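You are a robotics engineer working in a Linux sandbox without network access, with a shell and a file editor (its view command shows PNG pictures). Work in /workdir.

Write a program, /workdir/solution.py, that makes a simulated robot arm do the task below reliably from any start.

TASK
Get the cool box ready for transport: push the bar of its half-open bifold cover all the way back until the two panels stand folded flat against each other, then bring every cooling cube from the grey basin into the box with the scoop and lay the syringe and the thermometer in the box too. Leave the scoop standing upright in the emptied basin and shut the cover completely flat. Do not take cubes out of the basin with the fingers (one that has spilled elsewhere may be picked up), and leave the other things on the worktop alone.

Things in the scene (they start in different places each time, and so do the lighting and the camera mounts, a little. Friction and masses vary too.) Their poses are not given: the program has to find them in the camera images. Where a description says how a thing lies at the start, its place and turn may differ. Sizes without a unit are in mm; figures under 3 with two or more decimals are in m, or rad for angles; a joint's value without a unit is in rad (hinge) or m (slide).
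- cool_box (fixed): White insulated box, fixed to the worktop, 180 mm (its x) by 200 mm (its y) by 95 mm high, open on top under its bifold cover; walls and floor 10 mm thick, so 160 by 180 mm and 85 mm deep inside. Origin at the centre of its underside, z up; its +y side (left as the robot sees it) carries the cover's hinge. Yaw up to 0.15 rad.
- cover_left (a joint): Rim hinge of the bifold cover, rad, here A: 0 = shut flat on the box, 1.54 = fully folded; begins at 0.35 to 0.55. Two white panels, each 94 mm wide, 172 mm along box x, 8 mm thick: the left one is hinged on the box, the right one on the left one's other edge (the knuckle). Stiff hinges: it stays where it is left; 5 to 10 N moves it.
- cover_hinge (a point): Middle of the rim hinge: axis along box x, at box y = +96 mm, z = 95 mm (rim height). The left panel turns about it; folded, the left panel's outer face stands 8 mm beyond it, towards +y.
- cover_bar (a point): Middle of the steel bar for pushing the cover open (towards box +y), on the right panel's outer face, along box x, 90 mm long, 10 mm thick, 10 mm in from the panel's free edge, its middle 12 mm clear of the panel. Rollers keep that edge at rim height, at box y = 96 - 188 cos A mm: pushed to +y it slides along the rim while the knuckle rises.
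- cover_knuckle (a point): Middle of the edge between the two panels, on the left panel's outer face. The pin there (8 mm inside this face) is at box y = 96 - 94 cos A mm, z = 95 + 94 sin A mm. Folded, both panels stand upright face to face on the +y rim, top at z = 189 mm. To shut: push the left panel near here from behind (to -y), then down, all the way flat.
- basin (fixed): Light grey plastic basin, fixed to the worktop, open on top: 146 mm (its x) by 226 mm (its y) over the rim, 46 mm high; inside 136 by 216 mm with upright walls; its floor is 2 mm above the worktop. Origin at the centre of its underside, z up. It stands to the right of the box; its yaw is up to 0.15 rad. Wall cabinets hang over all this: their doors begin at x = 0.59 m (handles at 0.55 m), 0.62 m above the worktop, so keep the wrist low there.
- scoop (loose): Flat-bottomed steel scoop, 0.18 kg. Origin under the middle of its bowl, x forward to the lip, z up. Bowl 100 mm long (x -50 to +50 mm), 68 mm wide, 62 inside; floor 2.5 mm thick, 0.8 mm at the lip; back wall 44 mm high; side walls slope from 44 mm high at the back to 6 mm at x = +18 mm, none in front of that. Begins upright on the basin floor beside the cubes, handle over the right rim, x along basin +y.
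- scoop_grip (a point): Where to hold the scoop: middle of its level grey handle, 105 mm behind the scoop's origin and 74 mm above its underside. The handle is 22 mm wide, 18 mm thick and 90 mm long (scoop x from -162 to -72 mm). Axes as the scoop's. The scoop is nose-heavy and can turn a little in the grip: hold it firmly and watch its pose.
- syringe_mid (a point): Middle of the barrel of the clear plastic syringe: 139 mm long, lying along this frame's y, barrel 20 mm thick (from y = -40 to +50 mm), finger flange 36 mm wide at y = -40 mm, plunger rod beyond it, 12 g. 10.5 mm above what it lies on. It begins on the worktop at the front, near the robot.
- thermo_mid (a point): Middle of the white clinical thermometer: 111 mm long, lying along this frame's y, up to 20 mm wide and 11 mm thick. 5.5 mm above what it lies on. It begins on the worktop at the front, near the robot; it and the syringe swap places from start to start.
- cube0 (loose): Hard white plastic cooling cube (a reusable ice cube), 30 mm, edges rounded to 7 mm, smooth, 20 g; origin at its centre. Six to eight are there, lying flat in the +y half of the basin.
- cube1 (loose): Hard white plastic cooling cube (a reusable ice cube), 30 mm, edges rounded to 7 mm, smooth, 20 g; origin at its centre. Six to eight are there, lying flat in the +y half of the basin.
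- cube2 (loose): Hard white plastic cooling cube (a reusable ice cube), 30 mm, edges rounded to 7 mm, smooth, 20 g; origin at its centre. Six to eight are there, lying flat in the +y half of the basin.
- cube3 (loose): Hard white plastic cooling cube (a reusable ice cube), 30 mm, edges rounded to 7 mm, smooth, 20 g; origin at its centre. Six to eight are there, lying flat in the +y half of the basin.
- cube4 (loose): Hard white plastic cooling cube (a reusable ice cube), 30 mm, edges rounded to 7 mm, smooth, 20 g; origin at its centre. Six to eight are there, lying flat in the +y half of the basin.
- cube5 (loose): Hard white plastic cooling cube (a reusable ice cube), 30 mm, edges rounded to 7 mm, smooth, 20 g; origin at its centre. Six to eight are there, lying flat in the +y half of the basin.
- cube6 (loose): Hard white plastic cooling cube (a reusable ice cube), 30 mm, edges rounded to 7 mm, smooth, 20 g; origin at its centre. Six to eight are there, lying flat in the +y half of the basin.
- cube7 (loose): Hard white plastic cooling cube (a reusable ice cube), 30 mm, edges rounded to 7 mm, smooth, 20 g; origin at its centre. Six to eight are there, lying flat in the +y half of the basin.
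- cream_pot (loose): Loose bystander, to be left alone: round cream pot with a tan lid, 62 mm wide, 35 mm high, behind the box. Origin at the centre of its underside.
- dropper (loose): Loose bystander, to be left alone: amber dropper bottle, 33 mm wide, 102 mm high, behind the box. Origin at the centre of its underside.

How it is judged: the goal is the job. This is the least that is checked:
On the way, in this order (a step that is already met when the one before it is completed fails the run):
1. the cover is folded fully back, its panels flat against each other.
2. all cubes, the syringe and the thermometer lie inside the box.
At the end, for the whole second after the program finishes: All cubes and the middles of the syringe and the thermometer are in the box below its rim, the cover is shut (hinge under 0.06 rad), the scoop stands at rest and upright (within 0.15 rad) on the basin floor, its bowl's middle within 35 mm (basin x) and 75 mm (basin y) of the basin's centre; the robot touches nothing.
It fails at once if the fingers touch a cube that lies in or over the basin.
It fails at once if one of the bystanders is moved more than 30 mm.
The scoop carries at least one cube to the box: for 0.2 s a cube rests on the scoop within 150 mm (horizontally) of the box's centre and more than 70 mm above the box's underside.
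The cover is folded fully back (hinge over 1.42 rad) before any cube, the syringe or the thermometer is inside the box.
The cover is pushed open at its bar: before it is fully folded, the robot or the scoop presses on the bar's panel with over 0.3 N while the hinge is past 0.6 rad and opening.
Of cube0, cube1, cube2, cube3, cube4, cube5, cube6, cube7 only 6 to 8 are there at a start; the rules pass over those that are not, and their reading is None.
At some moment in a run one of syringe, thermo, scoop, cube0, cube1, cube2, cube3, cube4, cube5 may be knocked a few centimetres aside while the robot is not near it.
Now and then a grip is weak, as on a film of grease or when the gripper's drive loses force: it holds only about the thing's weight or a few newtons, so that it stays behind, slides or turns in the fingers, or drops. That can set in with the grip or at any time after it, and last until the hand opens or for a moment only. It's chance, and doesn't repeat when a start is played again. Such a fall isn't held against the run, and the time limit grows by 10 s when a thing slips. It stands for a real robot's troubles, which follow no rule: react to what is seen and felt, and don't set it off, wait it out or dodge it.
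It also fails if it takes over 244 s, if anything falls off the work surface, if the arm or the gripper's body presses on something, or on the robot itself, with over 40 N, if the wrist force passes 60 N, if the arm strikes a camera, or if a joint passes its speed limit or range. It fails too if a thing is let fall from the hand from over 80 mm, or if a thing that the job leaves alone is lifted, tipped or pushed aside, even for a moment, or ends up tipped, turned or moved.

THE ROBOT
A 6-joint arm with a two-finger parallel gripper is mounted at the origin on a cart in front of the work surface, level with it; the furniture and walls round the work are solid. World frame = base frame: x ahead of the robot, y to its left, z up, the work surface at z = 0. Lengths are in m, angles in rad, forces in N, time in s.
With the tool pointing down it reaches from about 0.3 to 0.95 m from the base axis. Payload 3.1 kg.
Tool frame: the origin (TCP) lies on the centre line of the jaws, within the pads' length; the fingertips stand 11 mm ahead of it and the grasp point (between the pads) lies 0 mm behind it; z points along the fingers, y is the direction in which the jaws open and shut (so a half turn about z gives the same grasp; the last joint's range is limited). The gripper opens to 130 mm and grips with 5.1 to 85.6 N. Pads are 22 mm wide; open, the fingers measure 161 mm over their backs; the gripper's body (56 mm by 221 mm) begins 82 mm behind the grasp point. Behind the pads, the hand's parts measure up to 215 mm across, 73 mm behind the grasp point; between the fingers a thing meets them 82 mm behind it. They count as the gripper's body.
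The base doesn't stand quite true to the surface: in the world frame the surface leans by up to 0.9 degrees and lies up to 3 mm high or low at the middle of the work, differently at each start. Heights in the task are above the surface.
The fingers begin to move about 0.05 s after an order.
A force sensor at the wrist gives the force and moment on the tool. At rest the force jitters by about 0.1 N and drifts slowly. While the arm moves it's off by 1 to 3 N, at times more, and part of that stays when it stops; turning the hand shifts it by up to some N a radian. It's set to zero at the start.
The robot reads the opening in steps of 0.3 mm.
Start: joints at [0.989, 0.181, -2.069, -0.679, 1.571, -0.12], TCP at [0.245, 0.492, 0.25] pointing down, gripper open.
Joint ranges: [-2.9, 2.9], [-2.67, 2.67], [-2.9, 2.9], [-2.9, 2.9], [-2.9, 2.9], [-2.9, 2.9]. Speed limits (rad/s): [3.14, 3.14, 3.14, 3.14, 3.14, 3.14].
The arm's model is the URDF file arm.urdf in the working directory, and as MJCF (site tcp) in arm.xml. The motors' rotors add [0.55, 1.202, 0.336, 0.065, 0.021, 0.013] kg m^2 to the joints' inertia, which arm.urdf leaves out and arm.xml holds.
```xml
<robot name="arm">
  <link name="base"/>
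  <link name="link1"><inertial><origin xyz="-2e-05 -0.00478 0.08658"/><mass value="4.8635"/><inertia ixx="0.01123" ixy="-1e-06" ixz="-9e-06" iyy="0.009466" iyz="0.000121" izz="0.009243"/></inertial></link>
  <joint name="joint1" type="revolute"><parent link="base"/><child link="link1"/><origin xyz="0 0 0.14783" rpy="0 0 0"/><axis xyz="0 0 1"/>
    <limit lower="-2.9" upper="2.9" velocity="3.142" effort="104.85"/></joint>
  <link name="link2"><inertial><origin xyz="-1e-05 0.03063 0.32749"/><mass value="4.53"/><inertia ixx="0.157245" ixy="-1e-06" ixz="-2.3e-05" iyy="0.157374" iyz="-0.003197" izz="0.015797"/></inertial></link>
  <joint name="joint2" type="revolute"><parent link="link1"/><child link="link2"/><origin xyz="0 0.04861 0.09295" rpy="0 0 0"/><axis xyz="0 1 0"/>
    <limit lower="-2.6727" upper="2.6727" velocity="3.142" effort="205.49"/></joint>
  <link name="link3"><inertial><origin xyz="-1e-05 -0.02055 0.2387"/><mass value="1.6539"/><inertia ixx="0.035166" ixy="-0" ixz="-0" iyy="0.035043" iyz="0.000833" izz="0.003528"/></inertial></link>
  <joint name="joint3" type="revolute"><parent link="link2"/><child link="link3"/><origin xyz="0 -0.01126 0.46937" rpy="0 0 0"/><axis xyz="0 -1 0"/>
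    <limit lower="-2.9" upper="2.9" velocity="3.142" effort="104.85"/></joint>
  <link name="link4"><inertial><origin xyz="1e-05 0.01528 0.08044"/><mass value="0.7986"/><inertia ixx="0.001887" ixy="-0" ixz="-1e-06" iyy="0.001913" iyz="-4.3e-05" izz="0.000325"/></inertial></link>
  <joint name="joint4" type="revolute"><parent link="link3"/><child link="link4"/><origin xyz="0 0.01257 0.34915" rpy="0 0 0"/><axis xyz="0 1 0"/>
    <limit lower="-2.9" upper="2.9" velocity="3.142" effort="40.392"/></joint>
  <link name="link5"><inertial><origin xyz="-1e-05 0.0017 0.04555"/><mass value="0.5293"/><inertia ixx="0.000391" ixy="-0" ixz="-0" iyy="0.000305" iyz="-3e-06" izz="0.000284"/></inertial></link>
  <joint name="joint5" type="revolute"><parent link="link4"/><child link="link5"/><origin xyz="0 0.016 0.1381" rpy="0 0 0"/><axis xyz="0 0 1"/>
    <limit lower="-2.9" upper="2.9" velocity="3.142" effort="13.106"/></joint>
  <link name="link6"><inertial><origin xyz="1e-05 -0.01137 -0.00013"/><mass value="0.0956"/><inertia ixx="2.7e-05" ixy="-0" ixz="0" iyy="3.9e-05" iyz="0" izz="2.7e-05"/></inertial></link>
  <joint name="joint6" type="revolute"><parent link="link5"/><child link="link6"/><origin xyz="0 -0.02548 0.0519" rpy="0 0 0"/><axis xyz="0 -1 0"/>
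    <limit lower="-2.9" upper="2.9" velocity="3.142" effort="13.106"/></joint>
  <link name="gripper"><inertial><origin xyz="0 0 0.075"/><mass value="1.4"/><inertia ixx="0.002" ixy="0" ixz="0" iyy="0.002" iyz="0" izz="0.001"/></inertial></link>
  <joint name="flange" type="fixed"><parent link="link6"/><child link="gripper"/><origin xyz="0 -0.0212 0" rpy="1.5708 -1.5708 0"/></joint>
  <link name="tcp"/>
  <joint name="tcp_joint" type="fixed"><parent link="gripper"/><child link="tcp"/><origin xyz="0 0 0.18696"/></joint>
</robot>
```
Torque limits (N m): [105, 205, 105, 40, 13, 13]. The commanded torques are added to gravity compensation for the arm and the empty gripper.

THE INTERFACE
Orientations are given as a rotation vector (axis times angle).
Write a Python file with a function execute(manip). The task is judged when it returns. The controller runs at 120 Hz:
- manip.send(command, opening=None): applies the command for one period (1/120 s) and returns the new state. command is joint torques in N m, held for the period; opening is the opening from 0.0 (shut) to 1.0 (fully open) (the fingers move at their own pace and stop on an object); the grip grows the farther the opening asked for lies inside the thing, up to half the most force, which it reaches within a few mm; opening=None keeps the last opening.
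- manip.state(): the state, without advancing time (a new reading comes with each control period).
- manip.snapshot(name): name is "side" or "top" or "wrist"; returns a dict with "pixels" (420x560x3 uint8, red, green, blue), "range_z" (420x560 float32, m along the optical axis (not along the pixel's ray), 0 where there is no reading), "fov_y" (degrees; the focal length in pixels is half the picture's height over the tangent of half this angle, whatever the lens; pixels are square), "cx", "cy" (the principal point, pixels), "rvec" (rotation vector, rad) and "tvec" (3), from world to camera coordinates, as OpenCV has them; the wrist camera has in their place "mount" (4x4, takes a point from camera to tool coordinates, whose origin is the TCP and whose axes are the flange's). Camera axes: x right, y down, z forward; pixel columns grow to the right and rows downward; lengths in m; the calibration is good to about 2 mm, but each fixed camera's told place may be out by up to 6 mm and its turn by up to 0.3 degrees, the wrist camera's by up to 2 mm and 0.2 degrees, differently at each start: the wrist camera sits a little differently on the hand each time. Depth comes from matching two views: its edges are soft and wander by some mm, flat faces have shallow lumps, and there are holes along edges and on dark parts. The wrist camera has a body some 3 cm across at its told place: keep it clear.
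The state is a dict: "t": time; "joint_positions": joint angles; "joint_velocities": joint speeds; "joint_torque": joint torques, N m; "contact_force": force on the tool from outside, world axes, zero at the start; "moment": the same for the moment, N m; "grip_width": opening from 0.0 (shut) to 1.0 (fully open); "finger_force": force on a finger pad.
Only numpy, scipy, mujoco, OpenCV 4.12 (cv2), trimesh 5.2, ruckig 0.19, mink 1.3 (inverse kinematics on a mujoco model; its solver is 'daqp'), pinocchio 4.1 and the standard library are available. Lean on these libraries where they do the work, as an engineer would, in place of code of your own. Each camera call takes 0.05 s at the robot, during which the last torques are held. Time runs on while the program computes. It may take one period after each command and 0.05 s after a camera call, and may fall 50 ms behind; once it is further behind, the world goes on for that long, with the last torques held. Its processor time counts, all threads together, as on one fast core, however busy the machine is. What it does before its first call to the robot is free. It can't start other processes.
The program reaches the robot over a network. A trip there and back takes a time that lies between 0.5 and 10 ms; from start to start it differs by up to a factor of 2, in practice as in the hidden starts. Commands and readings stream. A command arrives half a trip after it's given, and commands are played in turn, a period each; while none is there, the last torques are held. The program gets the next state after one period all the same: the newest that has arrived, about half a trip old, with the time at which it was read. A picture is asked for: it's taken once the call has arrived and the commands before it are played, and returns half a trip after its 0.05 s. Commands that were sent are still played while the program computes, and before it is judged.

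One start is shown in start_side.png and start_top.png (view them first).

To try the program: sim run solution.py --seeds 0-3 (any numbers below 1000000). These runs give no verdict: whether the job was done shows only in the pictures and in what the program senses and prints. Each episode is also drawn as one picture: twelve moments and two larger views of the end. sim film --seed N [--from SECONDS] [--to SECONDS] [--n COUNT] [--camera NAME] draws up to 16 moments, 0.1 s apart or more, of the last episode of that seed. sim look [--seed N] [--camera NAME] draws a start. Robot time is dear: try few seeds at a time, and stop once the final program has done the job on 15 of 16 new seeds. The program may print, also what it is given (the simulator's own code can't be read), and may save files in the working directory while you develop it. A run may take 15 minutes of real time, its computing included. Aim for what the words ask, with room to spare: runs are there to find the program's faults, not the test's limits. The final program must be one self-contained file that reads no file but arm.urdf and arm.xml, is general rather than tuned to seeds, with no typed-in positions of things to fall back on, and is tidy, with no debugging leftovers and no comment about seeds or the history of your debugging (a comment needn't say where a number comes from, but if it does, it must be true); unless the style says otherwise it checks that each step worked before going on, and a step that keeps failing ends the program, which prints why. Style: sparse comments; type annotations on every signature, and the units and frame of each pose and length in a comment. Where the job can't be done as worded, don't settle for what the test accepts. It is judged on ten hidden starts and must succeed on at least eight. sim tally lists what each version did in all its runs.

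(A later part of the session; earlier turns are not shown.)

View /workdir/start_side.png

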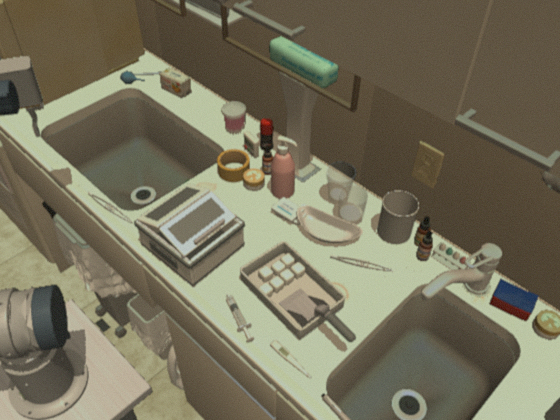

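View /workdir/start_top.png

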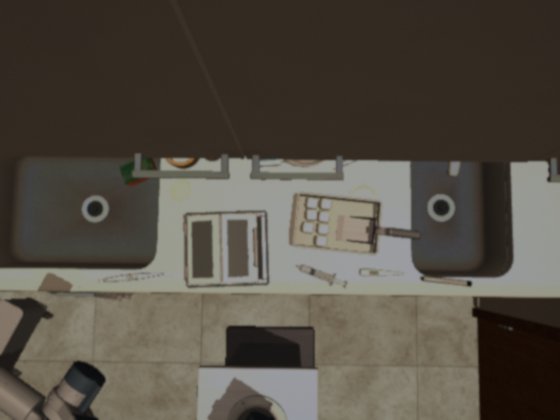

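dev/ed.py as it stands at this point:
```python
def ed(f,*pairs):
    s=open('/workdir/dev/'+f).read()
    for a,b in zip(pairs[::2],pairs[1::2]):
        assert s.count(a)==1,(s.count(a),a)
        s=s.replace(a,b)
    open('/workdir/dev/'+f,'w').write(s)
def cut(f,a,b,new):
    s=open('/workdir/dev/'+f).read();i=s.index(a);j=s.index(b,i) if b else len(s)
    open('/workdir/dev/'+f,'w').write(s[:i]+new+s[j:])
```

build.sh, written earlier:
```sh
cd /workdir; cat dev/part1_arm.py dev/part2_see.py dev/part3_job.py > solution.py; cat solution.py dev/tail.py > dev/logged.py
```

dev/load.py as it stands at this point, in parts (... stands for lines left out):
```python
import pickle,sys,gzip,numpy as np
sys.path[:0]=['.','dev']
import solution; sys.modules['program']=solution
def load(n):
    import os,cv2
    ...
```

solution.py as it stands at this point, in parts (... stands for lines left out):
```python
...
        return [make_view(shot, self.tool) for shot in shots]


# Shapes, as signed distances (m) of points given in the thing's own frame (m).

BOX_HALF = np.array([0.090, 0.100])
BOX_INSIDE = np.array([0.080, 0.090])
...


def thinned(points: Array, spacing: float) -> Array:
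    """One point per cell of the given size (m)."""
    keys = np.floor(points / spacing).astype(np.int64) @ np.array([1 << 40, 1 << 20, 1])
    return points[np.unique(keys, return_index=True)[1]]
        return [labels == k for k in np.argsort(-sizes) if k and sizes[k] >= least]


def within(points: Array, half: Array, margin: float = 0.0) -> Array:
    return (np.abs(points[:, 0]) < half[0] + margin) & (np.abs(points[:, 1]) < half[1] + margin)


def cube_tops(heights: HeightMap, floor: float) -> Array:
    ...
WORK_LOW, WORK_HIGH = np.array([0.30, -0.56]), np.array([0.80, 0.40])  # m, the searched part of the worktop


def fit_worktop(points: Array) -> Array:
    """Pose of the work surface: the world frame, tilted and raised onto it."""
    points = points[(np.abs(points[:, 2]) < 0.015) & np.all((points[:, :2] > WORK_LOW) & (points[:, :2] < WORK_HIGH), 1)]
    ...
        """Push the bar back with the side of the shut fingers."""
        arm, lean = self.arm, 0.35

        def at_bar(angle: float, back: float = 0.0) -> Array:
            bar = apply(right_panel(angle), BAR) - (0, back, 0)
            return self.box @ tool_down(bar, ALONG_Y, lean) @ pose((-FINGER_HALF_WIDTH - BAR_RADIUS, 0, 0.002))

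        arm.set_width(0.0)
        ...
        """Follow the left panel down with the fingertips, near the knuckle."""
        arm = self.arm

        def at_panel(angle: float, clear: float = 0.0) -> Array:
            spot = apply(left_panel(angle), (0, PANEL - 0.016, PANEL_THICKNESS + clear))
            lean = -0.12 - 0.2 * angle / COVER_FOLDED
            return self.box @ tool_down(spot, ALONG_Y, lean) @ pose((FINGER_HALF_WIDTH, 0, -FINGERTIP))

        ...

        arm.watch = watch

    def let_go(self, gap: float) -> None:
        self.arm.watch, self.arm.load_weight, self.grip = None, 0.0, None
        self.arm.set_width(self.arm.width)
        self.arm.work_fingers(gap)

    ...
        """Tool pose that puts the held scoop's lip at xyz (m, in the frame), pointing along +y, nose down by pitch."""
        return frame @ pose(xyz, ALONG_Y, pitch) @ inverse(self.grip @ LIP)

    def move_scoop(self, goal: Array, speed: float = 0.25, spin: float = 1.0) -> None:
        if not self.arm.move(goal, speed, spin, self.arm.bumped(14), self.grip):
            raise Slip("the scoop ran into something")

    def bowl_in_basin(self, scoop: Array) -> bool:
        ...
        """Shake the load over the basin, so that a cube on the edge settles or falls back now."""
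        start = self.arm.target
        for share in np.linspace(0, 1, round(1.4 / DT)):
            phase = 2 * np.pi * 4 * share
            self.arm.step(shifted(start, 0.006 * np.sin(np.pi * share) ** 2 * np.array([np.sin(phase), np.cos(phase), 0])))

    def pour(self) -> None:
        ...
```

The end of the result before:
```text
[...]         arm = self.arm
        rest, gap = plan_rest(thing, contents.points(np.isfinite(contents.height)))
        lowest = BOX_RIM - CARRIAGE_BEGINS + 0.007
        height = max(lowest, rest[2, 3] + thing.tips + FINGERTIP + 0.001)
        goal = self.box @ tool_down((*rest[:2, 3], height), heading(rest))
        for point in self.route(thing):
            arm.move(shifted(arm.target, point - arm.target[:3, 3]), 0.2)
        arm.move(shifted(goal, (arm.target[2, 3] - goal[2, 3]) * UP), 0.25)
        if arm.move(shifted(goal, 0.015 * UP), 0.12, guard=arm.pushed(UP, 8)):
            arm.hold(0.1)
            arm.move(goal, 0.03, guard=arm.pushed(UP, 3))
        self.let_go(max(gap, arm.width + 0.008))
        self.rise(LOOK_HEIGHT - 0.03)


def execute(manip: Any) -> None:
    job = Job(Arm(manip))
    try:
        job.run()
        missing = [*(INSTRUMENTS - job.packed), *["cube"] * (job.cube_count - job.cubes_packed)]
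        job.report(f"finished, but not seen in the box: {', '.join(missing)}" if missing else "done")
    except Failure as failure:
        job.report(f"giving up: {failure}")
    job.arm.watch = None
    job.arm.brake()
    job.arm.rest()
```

```bash
cd /workdir; rm -f dev/faults.json dev/claim*; awk 'length>120 {print FILENAME":"FNR": "length}' dev/part*.py | wc -l; awk 'length>120 {print FILENAME":"FNR": "$0}' dev/part*.py; python - <<'E'
import ast,re,collections
src=open('solution.py').read(); t=ast.parse(src)
names=collections.Counter(re.findall(r'[A-Za-z_]\w*',src))
for n in ast.walk(t):
    if isinstance(n,ast.FunctionDef):
        if n.returns is None or any(a.annotation is None and a.arg!='self' for a in n.args.args): print('ann',n.name)
        if names[n.name]<2: print('unused',n.name)
    if isinstance(n,ast.Name) and isinstance(n.ctx,ast.Store) and names[n.id]<2: print('unused',n.id)
print(len(src.splitlines()))
E
sim run dev/logged.py --seeds 18 2>&1 | tail -40
```

```text
21
dev/part1_arm.py:309:         return not self.move(goal, 0.009, guard=lambda: self.force[2] - rest > force and self.mean_force[2] - rest > force / 2)
dev/part2_see.py:234:     points = points[(np.abs(points[:, 2]) < 0.015) & np.all((points[:, :2] > WORK_LOW) & (points[:, :2] < WORK_HIGH), 1)]
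dev/part2_see.py:373:         return replace(self, middle=apply(pose(self.middle, self.yaw, -self.slope), (shift, 0, 0)), ends=self.ends - shift)
dev/part2_see.py:384:         return tool_down((*self.middle[:2], tips + FINGERTIP), self.yaw, np.clip(self.slope, -0.5, 0.5)) @ pose(roll=self.cant)
dev/part2_see.py:407:     return Thing(name, middle, float(np.arctan2(axis[1], axis[0])), slope, ends, 0.020, thickness, 0.001 if thin else 0.003)
dev/part3_job.py:29:         needed = [min(np.arccos(np.clip((lip - y - 0.004) / BOWL_LENGTH, 0, 1)), np.arctan2(height + 0.005, lip - y - 0.003))
dev/part3_job.py:101:     ways = itertools.product(shifts or [0.0], (0.0, 0.25, -0.25), (0.0, 0.12, -0.12) if flat else (0.0, 0.12, -0.12, 0.24, -0.24),
dev/part3_job.py:104:             for shift, skew, cant, tips in sorted(ways, key=lambda way: abs(way[0]) + 0.16 * (abs(way[1]) + abs(way[2])) + 3 * way[3])]
dev/part3_job.py:124:         if np.count_nonzero(on_worktop) < 10 or max(np.count_nonzero(at.shape(obstacles) < 0) for at in (halfway, moved)) > 3:
dev/part3_job.py:126:         if all(clashes(facing_right(replace(moved, cant=cant)).grasp(gap), gap, obstacles) for cant in (0.0, 0.12, -0.12)):
dev/part3_job.py:251:         keep = (local[:, 2] > 0.005) & (local[:, 2] < 0.3) & np.all((local[:, :2] > WORK_LOW) & (local[:, :2] < WORK_HIGH), 1)
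dev/part3_job.py:338:         return HeightMap.of(local[within(local, BOX_INSIDE, -0.004) & (local[:, 2] < BOX_RIM - 0.008)], -BOX_INSIDE, BOX_INSIDE)
dev/part3_job.py:464:         obstacles = self.obstacles([view, *views], handle, lambda seen: scoop_shape(apply(inverse(scoop), seen)) < 0.008)
dev/part3_job.py:467:         if not (arm.move(grasp @ pose((0, 0, -0.05)), 0.2, guard=arm.bumped(14)) and arm.move(grasp, 0.08, guard=arm.bumped(10))):
dev/part3_job.py:486:                        for turn in np.arange(-0.6, 1.3, 0.12) for slide in (-0.015, 0.0, 0.02, 0.04) for roll in (-0.6, 0, 0.6)]
dev/part3_job.py:552:         if not arm.move(self.lip_at(frame, (0.97 * lane, lip, 0.046), CARRY_PITCH), 0.045, 0.35, arm.bumped(18), self.grip @ LIP):
dev/part3_job.py:568:             self.arm.step(shifted(start, 0.006 * np.sin(np.pi * share) ** 2 * np.array([np.sin(phase), np.cos(phase), 0])))
dev/part3_job.py:614:         resting = shifted(resting, (BASIN_FLOOR - apply(inverse(self.basin) @ resting @ self.grip, BOWL_CORNERS)[:, 2].min()) * UP)
dev/part3_job.py:767:                 if (other.name == "cube") == (thing.name == "cube") and np.linalg.norm(other.middle - thing.middle) < 0.06]
dev/part3_job.py:776:             ground = HeightMap.of(np.vstack([view.cloud(self.worktop) for view in (close, *views)]), WORK_LOW, WORK_HIGH)
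dev/part3_job.py:783:         if thing.name == "thermometer" and not thing.slope:  # too flat to be gripped by sight alone: feel for what it lies on
unused execute
1624
seed 18: ran (101.35 s, 2.51 s of it while the program computed)
  peaks (forces smoothed over 0.04 s; joint_speed as a share of its limit): {'wrist_N': 16.96, 'joint_speed': 0.59}
  printed:
       5.0 s  8 cubes in the basin, cover at 0.55 rad
      13.4 s  cover pushed back to 1.54 rad
      28.6 s  scooped 4 of 8 cubes
      42.7 s  scooped 4 of 4 cubes
      57.3 s  8 of 8 cubes seen in the box
      73.3 s  thermometer laid in the box
      85.8 s  syringe laid in the box
      97.7 s  cover pushed shut to 0.01 rad
    log r52119
      99.6 s  done
seed 18 drawn, picture: /workdir/pics/film_29_18.png
1 run
```

View /workdir/pics/film_29_18.png

```bash
cd /workdir; python dev/lg.py r52119 72 88 | tail -30
```

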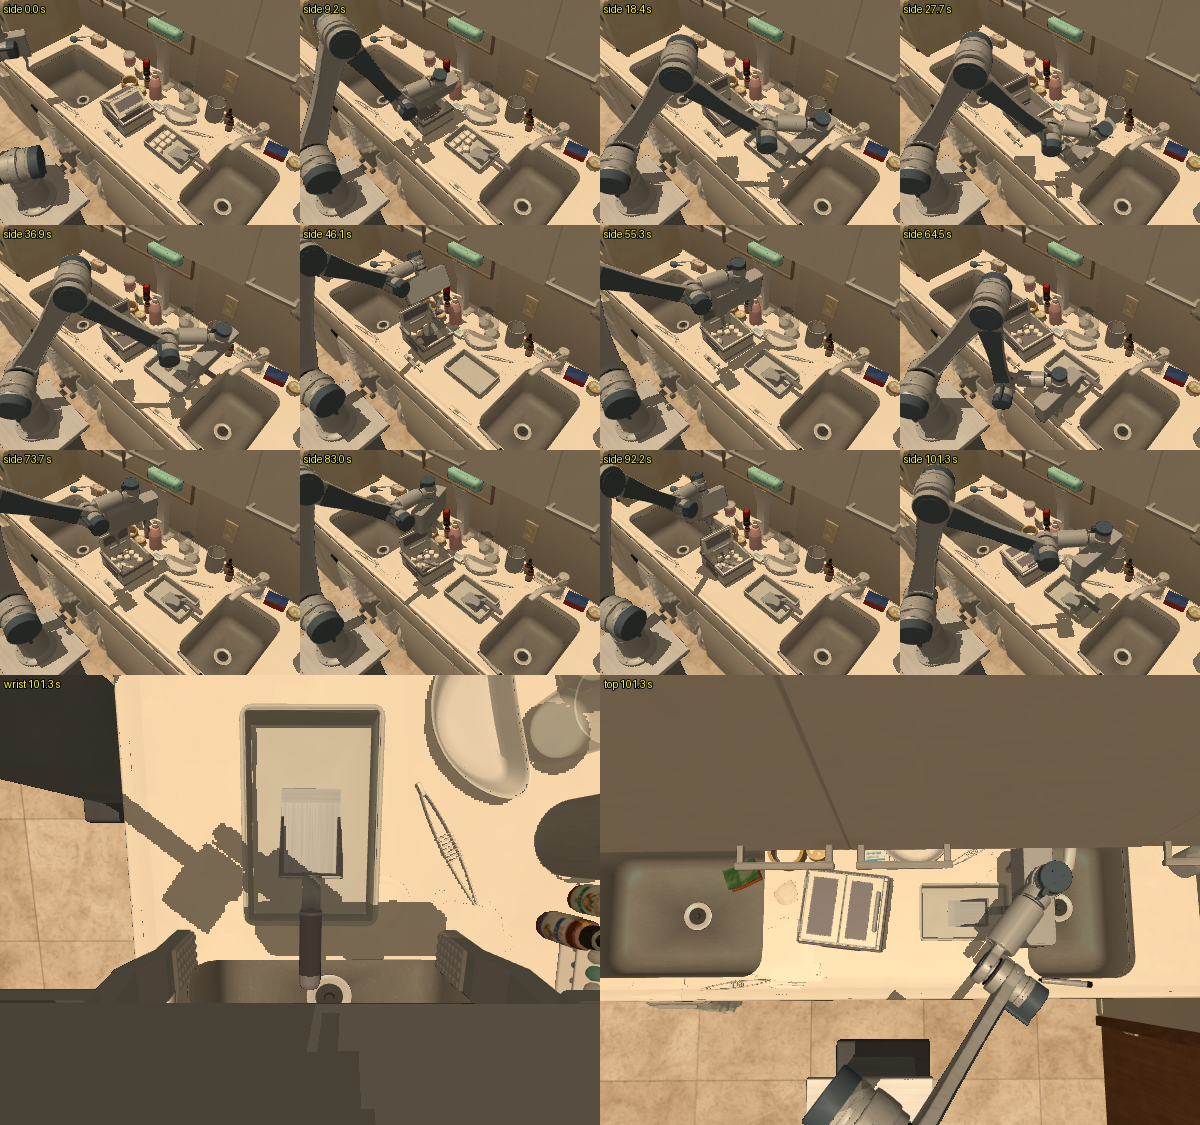

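```text
pick              73.3   79.1  [{'name': 'syringe', 'middle': array([0.42 , 0.006, 0.021]), 'yaw': 1.5074234202471393, 'slope': 0.0, 'ends': array([-0.07 ,  0.071]), 'width': 0.02, 'thickness': 0.021, 'tips': 0.003, 'cant': 0.0}]
lay_in_box        79.1   82.8  [{'name': 'syringe', 'middle': array([0.421, 0.013, 0.02 ]), 'yaw': 4.648613188763306, 'slope': -0.0, 'ends': array([-0.069,  0.073]), 'width': 0.02, 'thickness': 0.021, 'tips': 0.006, 'cant': 0.12}]
```

```bash
cd /workdir/dev; python - <<'E'
from ed import *
ed('part1_arm.py',
'''        return not self.move(goal, 0.009, guard=lambda: self.force[2] - rest > force and self.mean_force[2] - rest > force / 2)
''','''        return not self.move(goal, 0.009, guard=lambda: (self.force[2] - rest > force
                                                         and self.mean_force[2] - rest > force / 2))
''')
ed('part2_see.py',
'''def fit_worktop(points''','''def in_work_area(points: Array) -> Array:
    return np.all((points[:, :2] > WORK_LOW) & (points[:, :2] < WORK_HIGH), axis=1)


def fit_worktop(points''',
'''np.all((points[:, :2] > WORK_LOW) & (points[:, :2] < WORK_HIGH), 1)]''','in_work_area(points)]',
'''        return replace(self, middle=apply(pose(self.middle, self.yaw, -self.slope), (shift, 0, 0)), ends=self.ends - shift)
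''','''        middle = apply(pose(self.middle, self.yaw, -self.slope), (shift, 0, 0))
        return replace(self, middle=middle, ends=self.ends - shift)
''',
'''        return tool_down((*self.middle[:2], tips + FINGERTIP), self.yaw, np.clip(self.slope, -0.5, 0.5)) @ pose(roll=self.cant)
''','''        lean = np.clip(self.slope, -0.5, 0.5)
        return tool_down((*self.middle[:2], tips + FINGERTIP), self.yaw, lean) @ pose(roll=self.cant)
''',
'''    return Thing(name, middle, float(np.arctan2(axis[1], axis[0])), slope, ends, 0.020, thickness, 0.001 if thin else 0.003)
''','''    yaw = float(np.arctan2(axis[1], axis[0]))
    return Thing(name, middle, yaw, slope, ends, 0.020, thickness, 0.001 if thin else 0.003)
''',
'''# Shapes, as signed distances (m) of points given in the thing's own frame (m).
''','''# Sizes (m, in each thing's own frame) and shapes, as signed distances (m) of points given in that frame (m).
''',
'''    """One point per cell of the given size (m)."""''','''    """One point per cell of the given size (m)."""''',
'''def within(points: Array, half: Array, margin: float = 0.0) -> Array:
''','''def within(points: Array, half: Array, margin: float = 0.0) -> Array:
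    """Which points lie over the rectangle with these half sizes about their frame's origin; all in m."""
''')
ed('part3_job.py',
'''        needed = [min(np.arccos(np.clip((lip - y - 0.004) / BOWL_LENGTH, 0, 1)), np.arctan2(height + 0.005, lip - y - 0.003))
                  for y, height in self.behind]''','''        needed = [min(np.arccos(np.clip((lip - y - 0.004) / BOWL_LENGTH, 0, 1)),
                      np.arctan2(height + 0.005, lip - y - 0.003)) for y, height in self.behind]''',
'''    ways = itertools.product(shifts or [0.0], (0.0, 0.25, -0.25), (0.0, 0.12, -0.12) if flat else (0.0, 0.12, -0.12, 0.24, -0.24),
                             (thing.tips,) if flat else (thing.tips, 0.006))
''','''    cants = (0.0, 0.12, -0.12) if flat else (0.0, 0.12, -0.12, 0.24, -0.24)
    heights = (thing.tips,) if flat else (thing.tips, 0.006)
    ways = sorted(itertools.product(shifts or [0.0], (0.0, 0.25, -0.25), cants, heights),
                  key=lambda way: abs(way[0]) + 0.16 * (abs(way[1]) + abs(way[2])) + 3 * way[3])
''',
'''            for shift, skew, cant, tips in sorted(ways, key=lambda way: abs(way[0]) + 0.16 * (abs(way[1]) + abs(way[2])) + 3 * way[3])]''',
'''            for shift, skew, cant, tips in ways]''',
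'''        if np.count_nonzero(on_worktop) < 10 or max(np.count_nonzero(at.shape(obstacles) < 0) for at in (halfway, moved)) > 3:
''','''        blocked = max(np.count_nonzero(at.shape(obstacles) < 0) for at in (halfway, moved)) > 3
        if np.count_nonzero(on_worktop) < 10 or blocked:
''',
'''        if all(clashes(facing_right(replace(moved, cant=cant)).grasp(gap), gap, obstacles) for cant in (0.0, 0.12, -0.12)):
''','''        grasps = (facing_right(replace(moved, cant=cant)).grasp(gap) for cant in (0.0, 0.12, -0.12))
        if all(clashes(grasp, gap, obstacles) for grasp in grasps):
''',
'''np.all((local[:, :2] > WORK_LOW) & (local[:, :2] < WORK_HIGH), 1)''','in_work_area(local)',
'''        return HeightMap.of(local[within(local, BOX_INSIDE, -0.004) & (local[:, 2] < BOX_RIM - 0.008)], -BOX_INSIDE, BOX_INSIDE)
''','''        inside = within(local, BOX_INSIDE, -0.004) & (local[:, 2] < BOX_RIM - 0.008)
        return HeightMap.of(local[inside], -BOX_INSIDE, BOX_INSIDE)
''',
'''        obstacles = self.obstacles([view, *views], handle, lambda seen''','''        obstacles = self.obstacles([view, *views], handle,
                                   lambda seen''',
'''guard=arm.bumped(14)) and arm.move(grasp, 0.08''','''guard=arm.bumped(14))
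                and arm.move(grasp, 0.08''',
'''for turn in np.arange(-0.6, 1.3, 0.12) for slide in (-0.015, 0.0, 0.02, 0.04) for roll''','''for turn in np.arange(-0.6, 1.3, 0.12) for slide in (-0.015, 0.0, 0.02, 0.04)
                       for roll''',
'''        if not arm.move(self.lip_at(frame, (0.97 * lane, lip, 0.046), CARRY_PITCH), 0.045, 0.35''','''        raised = self.lip_at(frame, (0.97 * lane, lip, 0.046), CARRY_PITCH)
        if not arm.move(raised, 0.045, 0.35''',
'''            phase = 2 * np.pi * 4 * share
            self.arm.step(shifted(start, 0.006 * np.sin(np.pi * share) ** 2 * np.array([np.sin(phase), np.cos(phase), 0])))''',
'''            phase, radius = 2 * np.pi * 4 * share, 0.006 * np.sin(np.pi * share) ** 2
            self.arm.step(shifted(start, radius * np.array([np.sin(phase), np.cos(phase), 0])))''',
'''        resting = shifted(resting, (BASIN_FLOOR - apply(inverse(self.basin) @ resting @ self.grip, BOWL_CORNERS)[:, 2].min()) * UP)
''','''        lowest = apply(inverse(self.basin) @ resting @ self.grip, BOWL_CORNERS)[:, 2].min()
        resting = shifted(resting, (BASIN_FLOOR - lowest) * UP)
''',
'''(thing.name == "cube") and np.linalg.norm(other.middle''','''(thing.name == "cube")
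                and np.linalg.norm(other.middle''',
'''            ground = HeightMap.of(np.vstack([view.cloud(self.worktop) for view in (close, *views)]), WORK_LOW, WORK_HIGH)
            if drag := plan_drag(thing, obstacles, ground):''','''            ground = np.vstack([view.cloud(self.worktop) for view in (close, *views)])
            if drag := plan_drag(thing, obstacles, HeightMap.of(ground, WORK_LOW, WORK_HIGH)):''',
'''        if thing.name == "thermometer" and not thing.slope:  # too flat to be gripped by sight alone: feel for what it lies on
''','''        if thing.name == "thermometer" and not thing.slope:  # too flat to grip by sight: feel for what it lies on
''',
'''    def move_scoop(self, goal: Array, speed: float = 0.25, spin: float = 1.0) -> None:
''','''    def move_scoop(self, goal: Array, speed: float = 0.25, spin: float = 1.0) -> None:
        """Go to a tool pose, the bowl on a straight line at a mean speed (m/s) and spin (rad/s)."""
''',
'''    def let_go(self, gap: float) -> None:
''','''    def let_go(self, gap: float) -> None:
        """Open the pads gently to a gap (m)."""
''',
'''        def at_bar(angle: float, back: float = 0.0) -> Array:
''','''        def at_bar(angle: float, back: float = 0.0) -> Array:
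            """Tool pose for a hinge angle (rad), short of the bar by back (m, box y)."""
''',
'''        def at_panel(angle: float, clear: float = 0.0) -> Array:
''','''        def at_panel(angle: float, clear: float = 0.0) -> Array:
            """Tool pose for a hinge angle (rad), clear (m) off the left panel's outer face."""
''')
E
cd ..; sh dev/build.sh; awk 'length>120' solution.py; python -c "import solution"; rm -rf __pycache__; md5sum solution.py; sim run solution.py --seeds 100-103
```

```text
dcd651a5f00558b11e1017cc9386383a  solution.py
seed 100: ran (116.59 s, 2.29 s of it while the program computed)
  peaks (forces smoothed over 0.04 s; joint_speed as a share of its limit): {'wrist_N': 17.41, 'joint_speed': 0.67}
  printed:
       4.8 s  6 cubes in the basin, cover at 0.44 rad
      13.3 s  cover pushed back to 1.54 rad
      29.2 s  scooped 3 of 6 cubes
      43.4 s  scooped 2 of 3 cubes
      57.5 s  scooped 1 of 1 cubes
      72.7 s  6 of 6 cubes seen in the box
      88.2 s  thermometer laid in the box
     101.4 s  syringe laid in the box
     113.3 s  cover pushed shut to 0.01 rad
     114.8 s  done
seed 101: ran (101.5 s, 2.17 s of it while the program computed)
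  peaks (forces smoothed over 0.04 s; joint_speed as a share of its limit): {'wrist_N': 16.71, 'joint_speed': 0.66}
  printed:
       5.0 s  6 cubes in the basin, cover at 0.41 rad
      13.3 s  cover pushed back to 1.54 rad
      27.5 s  scooped 3 of 6 cubes
      41.7 s  scooped 3 of 3 cubes
      56.5 s  6 of 6 cubes seen in the box
      72.4 s  thermometer laid in the box
      86.4 s  syringe laid in the box
      98.3 s  cover pushed shut to 0.01 rad
      99.8 s  done
seed 102: ran (78.94 s, 1.72 s of it while the program computed)
  peaks (forces smoothed over 0.04 s; joint_speed as a share of its limit): {'wrist_N': 14.44, 'joint_speed': 0.62}
  printed:
       4.9 s  8 cubes in the basin, cover at 0.49 rad
      13.3 s  cover pushed back to 1.54 rad
      27.5 s  scooped 4 of 8 cubes
      42.5 s  scooped 4 of 4 cubes
      58.6 s  8 of 8 cubes seen in the box
      74.3 s  syringe laid in the box
      77.2 s  giving up: the thermometer cannot be found
seed 103: stopped at 136.62 s: the program stopped with an error, or used up its computing time (136.62 s, 3.51 s of it while the program computed)
  peaks (forces smoothed over 0.04 s; joint_speed as a share of its limit): {'wrist_N': 19.21, 'joint_speed': 0.74}
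  printed:
    Traceback (most recent call last):
      File "/workdir/solution.py", line 1647, in execute
        job.arm.brake()
        ~~~~~~~~~~~~~^^
      File "/workdir/solution.py", line 243, in brake
        self.step_joints(self.q_ref + speed * (1 - index / count) * DT)
        ~~~~~~~~~~~~~~~~^^^^^^^^^^^^^^^^^^^^^^^^^^^^^^^^^^^^^^^^^^^^^^^
      File "/workdir/solution.py", line 206, in step_joints
        raise Failure("a move would pass a joint's range or speed limit")
    program.Failure: a move would pass a joint's range or speed limit
       5.0 s  8 cubes in the basin, cover at 0.52 rad
      13.3 s  cover pushed back to 1.54 rad
      27.6 s  scoop: the scoop turned by 0.20 rad and slid by 1 mm
      47.5 s  scooped 4 of 8 cubes
      61.1 s  scooped 4 of 4 cubes
      75.8 s  9 of 8 cubes seen in the box
      79.0 s  thermometer: it is not where it was seen
      88.6 s  syringe: it dropped from the fingers
      99.0 s  thermometer: it is not where it was seen
     117.0 s  syringe laid in the box
     122.8 s  thermometer: it is not where it was seen
     136.6 s  giving up: a move would pass a joint's range or speed limit
seed 100 drawn, picture: /workdir/pics/film_33_100.png
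seed 101 drawn, picture: /workdir/pics/film_33_101.png
seed 102 drawn, picture: /workdir/pics/film_33_102.png
seed 103 drawn, picture: /workdir/pics/film_33_103.png
4 run
```

View /workdir/pics/film_33_102.png

View /workdir/pics/film_33_103.png

```bash
cd /workdir; cat dev/tail.py dev/a14.py dev/sheet.py; sim look --seed 102 --camera top; sim look --seed 103 --camera top
```

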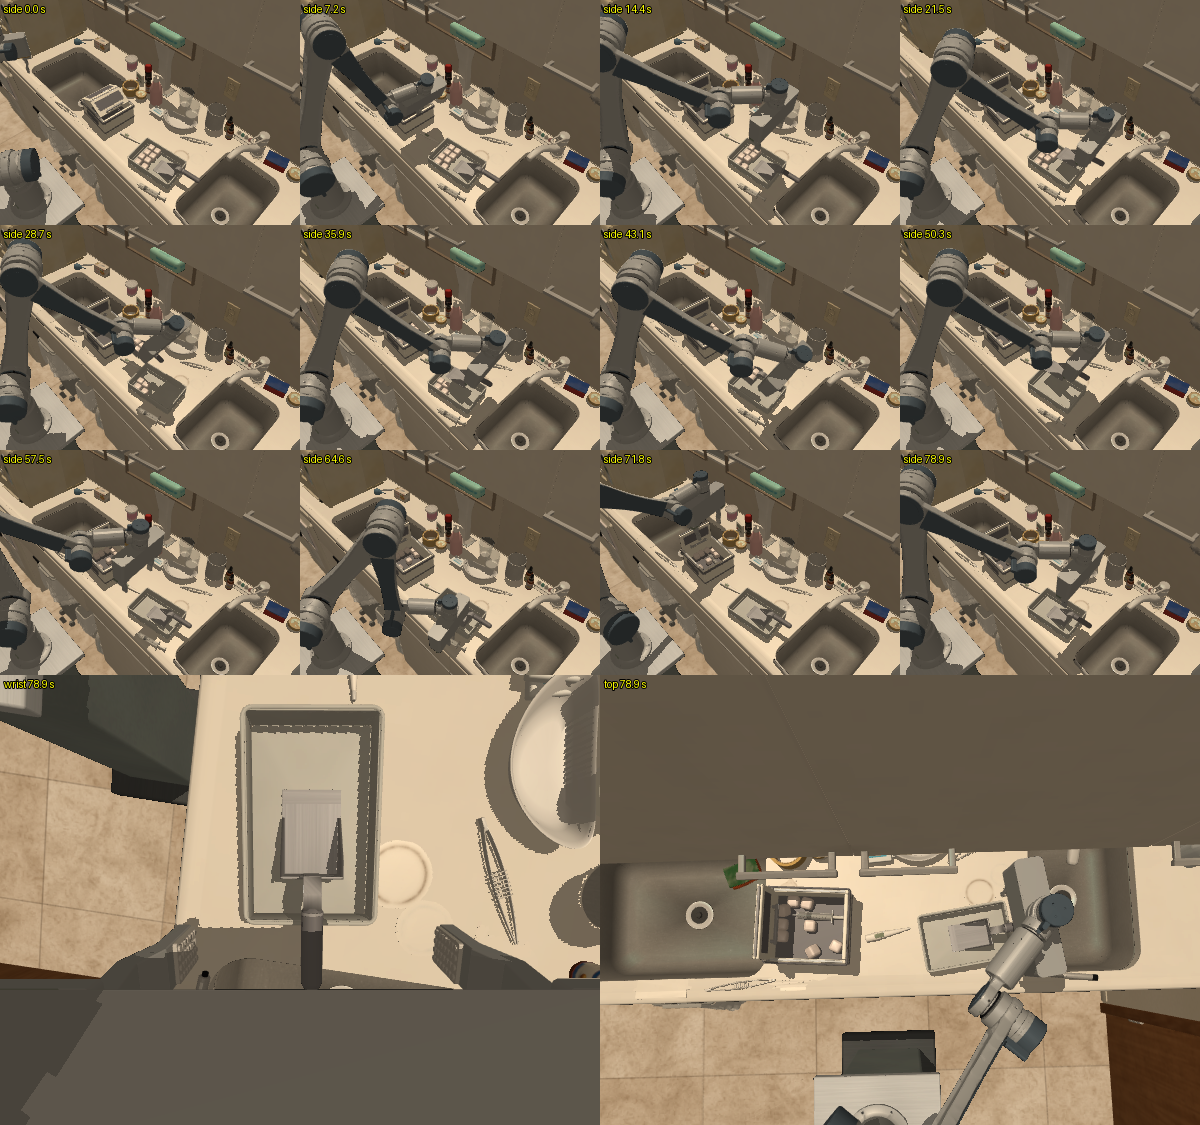

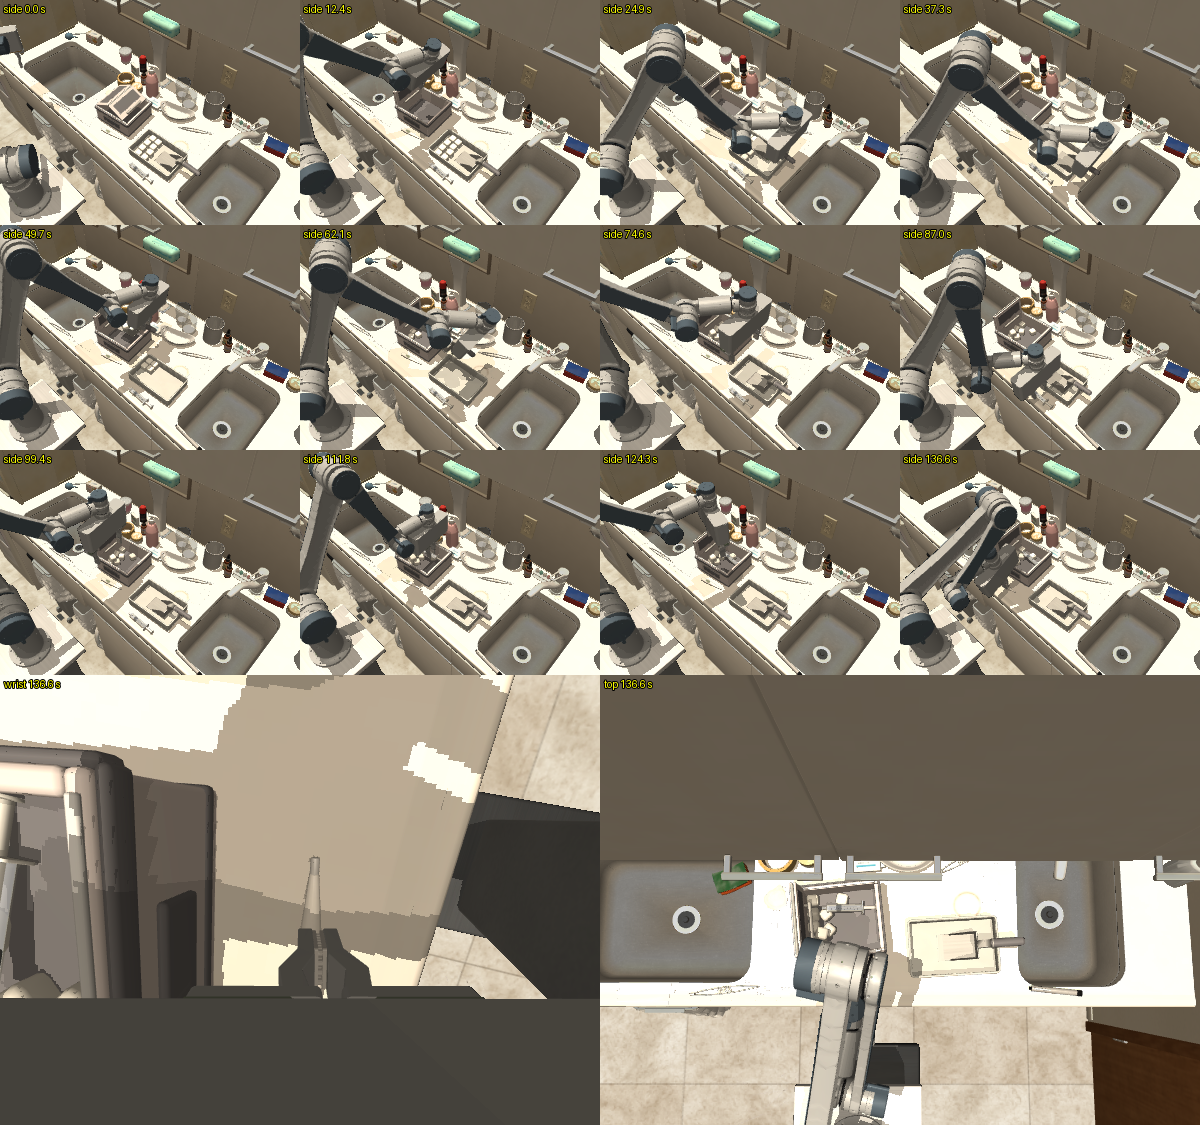

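```text


# ---- development logging
import pickle, time as _t, traceback
_D=dict(shots=[],log=[],ev=[])
_mv=make_view
def make_view(shot,tool):
    _D['shots'].append((_A[0].time,dict(shot),tool)); return _mv(shot,tool)
_A=[]
_send=Arm.send
def _s(self,tq):
    s=self.state
    _D['log'].append(np.r_[s['t'],s['contact_force'],s['moment'],s['grip_width']*130,s['finger_force'],s['joint_positions'],self.q_ref])
    _send(self,tq)
Arm.send=_s
def _wrap(name):
    f=getattr(Job,name)
    def g(self,*a,**k):
        t=self.arm.time
        try: r=f(self,*a,**k); return r
        finally: _D['ev'].append((name,t,self.arm.time,None if self.grip is None else self.grip.copy(),[x.__dict__ for x in a if isinstance(x,(Stroke,Thing))]))
    setattr(Job,name,g)
for _n in 'survey open_cover shut_cover take_scoop check_scoop dig pour set_scoop_down recover_scoop pick lay_in_box'.split(): _wrap(_n)
_run=Job.run
def _r(self):
    _A.append(self.arm)
    try: _run(self); self.arm.rest()
    except Failure: self.arm.watch=None; self.arm.brake(); self.arm.rest(); traceback.print_exc(limit=-5,file=__import__('sys').stdout); raise
    except Exception: traceback.print_exc(file=__import__('sys').stdout)
    finally:
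        _D['job']={k:v for k,v in self.__dict__.items() if k!='arm'}
        n='r%d'%(abs(self.box[0,3]*1e7+self.basin[1,3]*1e9)%100000); print('log',n)
        pickle.dump(dict(_D,log=np.array(_D['log']),shots=[(t,dict(s,pixels=cv2.imencode('.jpg',s['pixels'])[1],range_z=cv2.imencode('.png',np.clip(s['range_z']*1e4+.5,0,65000).astype('u2'))[1]),T) for t,s,T in _D['shots']]),open('data/%s.pk2'%n,'wb'))
Job.run=_r

import os as _os, json as _json
_F=[]
if _os.path.exists('dev/faults.json'):
    for _i,_f in enumerate(_json.load(open('dev/faults.json'))):
        try: _os.close(_os.open('dev/claim%d'%_i,_os.O_CREAT|_os.O_EXCL))
        except FileExistsError: continue
        _F=_f; break
_calls={}; _act=[]
def _arm_fault(name):
    f=getattr(Job,name)
    def g(self,*a,**k):
        _calls[name]=_calls.get(name,0)+1
        for n,i,delay,kind,dur in _F:
            if n==name and i==_calls[name]: _act.append(dict(t=self.arm.time+delay,kind=kind,dur=dur,w=None))
        return f(self,*a,**k)
    setattr(Job,name,g)
for _n in('pour','dig','lay_in_box','scan_basin'): _arm_fault(_n)
_send2=Arm.send
def _s2(self,tq):
    keep=self.opening
    for f in list(_act):
        if self.time>f['t']:
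            if f['w'] is None: f['w']=self.width; print('   INJECT',f)
            if self.time>f['t']+f['dur'] or keep>0.05 or (self.state['finger_force']<.1 and self.time>f['t']+.4): _act.remove(f)
            else: self.opening=(f['w']+f['kind']*1e-3)/MAX_OPENING
    try: _send2(self,tq)
    finally: self.opening=keep
Arm.send=_s2

_modes=[f[0] for f in _F]
if 'backdump' in _modes:
    _pour=Job.pour
    def _p(self):
        if not getattr(self,'_did',0):
            self._did=1; fr=self.basin@pose(yaw=np.pi); print('   INJECT backdump')
            self.move_scoop(self.lip_at(fr,(0,0.06,0.093),CARRY_PITCH),spin=.9)
            self.move_scoop(self.lip_at(fr,(0,0.075,0.03),.7),.1,.6); self.move_scoop(self.lip_at(fr,(0,0.03,0.07),.8),.05)
            self.move_scoop(self.lip_at(self.basin,(0,0.04,0.093),0.1),spin=.9); return
        _pour(self)
    Job.pour=_p
if 'drag' in _modes:
    _pg=plan_grasp; _seen=set()
    def plan_grasp(t,o):
        if t.name not in _seen: _seen.add(t.name); return None
        return _pg(t,o)
if 'side' in _modes:
    _sb=Job.scan_basin
    def _b(self):
        if self.loads==1 and not getattr(self,'_did',0):
            self._did=1; _sb(self); print('   INJECT side')
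            self.move_scoop(self.basin@pose((-0.01,0.02,0.05),ALONG_Y,0,-0.95)@inverse(self.grip@LIP)); self.arm.set_width(.04); self.arm.watch=None; self.arm.hold(.5); self.grip=None; raise Slip('test')
        return _sb(self)
    Job.scan_basin=_b
from load import *;from solution import *;import time
np.set_printoptions(precision=3,suppress=True,linewidth=160)
for f in sys.argv[1:]:
    D=load(f);j=Job(None);j.__dict__.update(D['job']);j.cover=1.54;W=[(t,s,T) for t,s,T in D['shots'] if 'mount' in s]
    vs=[make_view(*w[1:]) for w in W[:3]];j.cover=0.5;S=j.find_scoop(vs[2:]);print(f,'start',[(t.name,t.middle,round(t.yaw,2)) for t in j.things_outside(vs,S) if t.middle[2]<.05]);j.cover=1.54
    S=j.basin@pose((0,PARKED_LIP,BASIN_FLOOR),ALONG_Y)@inverse(LIP)
    for e in [e for e in D['ev'] if e[0]=='pick'][:7]:
        w=min([w for w in W if w[0]>e[1]+.1],key=lambda w:w[0]);v=make_view(*w[1:])
        for th in j.things_outside([v],S):
            if np.linalg.norm(th.middle-e[4][0]['middle'])>.07: continue
            t=time.time();tw=inverse(j.worktop);ob=apply(tw,j.obstacles([v],th.middle,lambda s:th.shape(apply(tw,s))<.007));p=plan_grasp(th,ob)
            d=None if p else plan_drag(th,ob,HeightMap.of(v.cloud(j.worktop),WORK_LOW,WORK_HIGH))
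            print('  %.0f'%w[0],th.name,apply(inverse(j.box)@j.worktop,th.middle),'slope %.2f'%th.slope,'->',p and (p[0].ends,round(wrap(p[0].yaw-th.yaw,np.pi),2),p[0].cant,p[0].tips,round(p[1],3)),d and d[1],'%.2fs'%(time.time()-t))
from load import *;from plot import stack;import cv2
rows=[]
for a in sys.argv[1:]:
    f,*ts=a.split(',');D=load(f);ims=[]
    for t in ts:
        t,s,_=min([x for x in D['shots'] if 'mount' in x[1]],key=lambda x:abs(x[0]-float(t)));im=np.ascontiguousarray(s['pixels'][:305,100:460,::-1]);cv2.putText(im,'%s %.1f'%(f,t),(5,20),0,.6,(0,255,255),2);ims.append(im)
    rows.append(stack(ims,1))
cv2.imwrite('pics/b.png',stack(rows))
picture: /workdir/pics/look_1.png
picture: /workdir/pics/look_2.png
```

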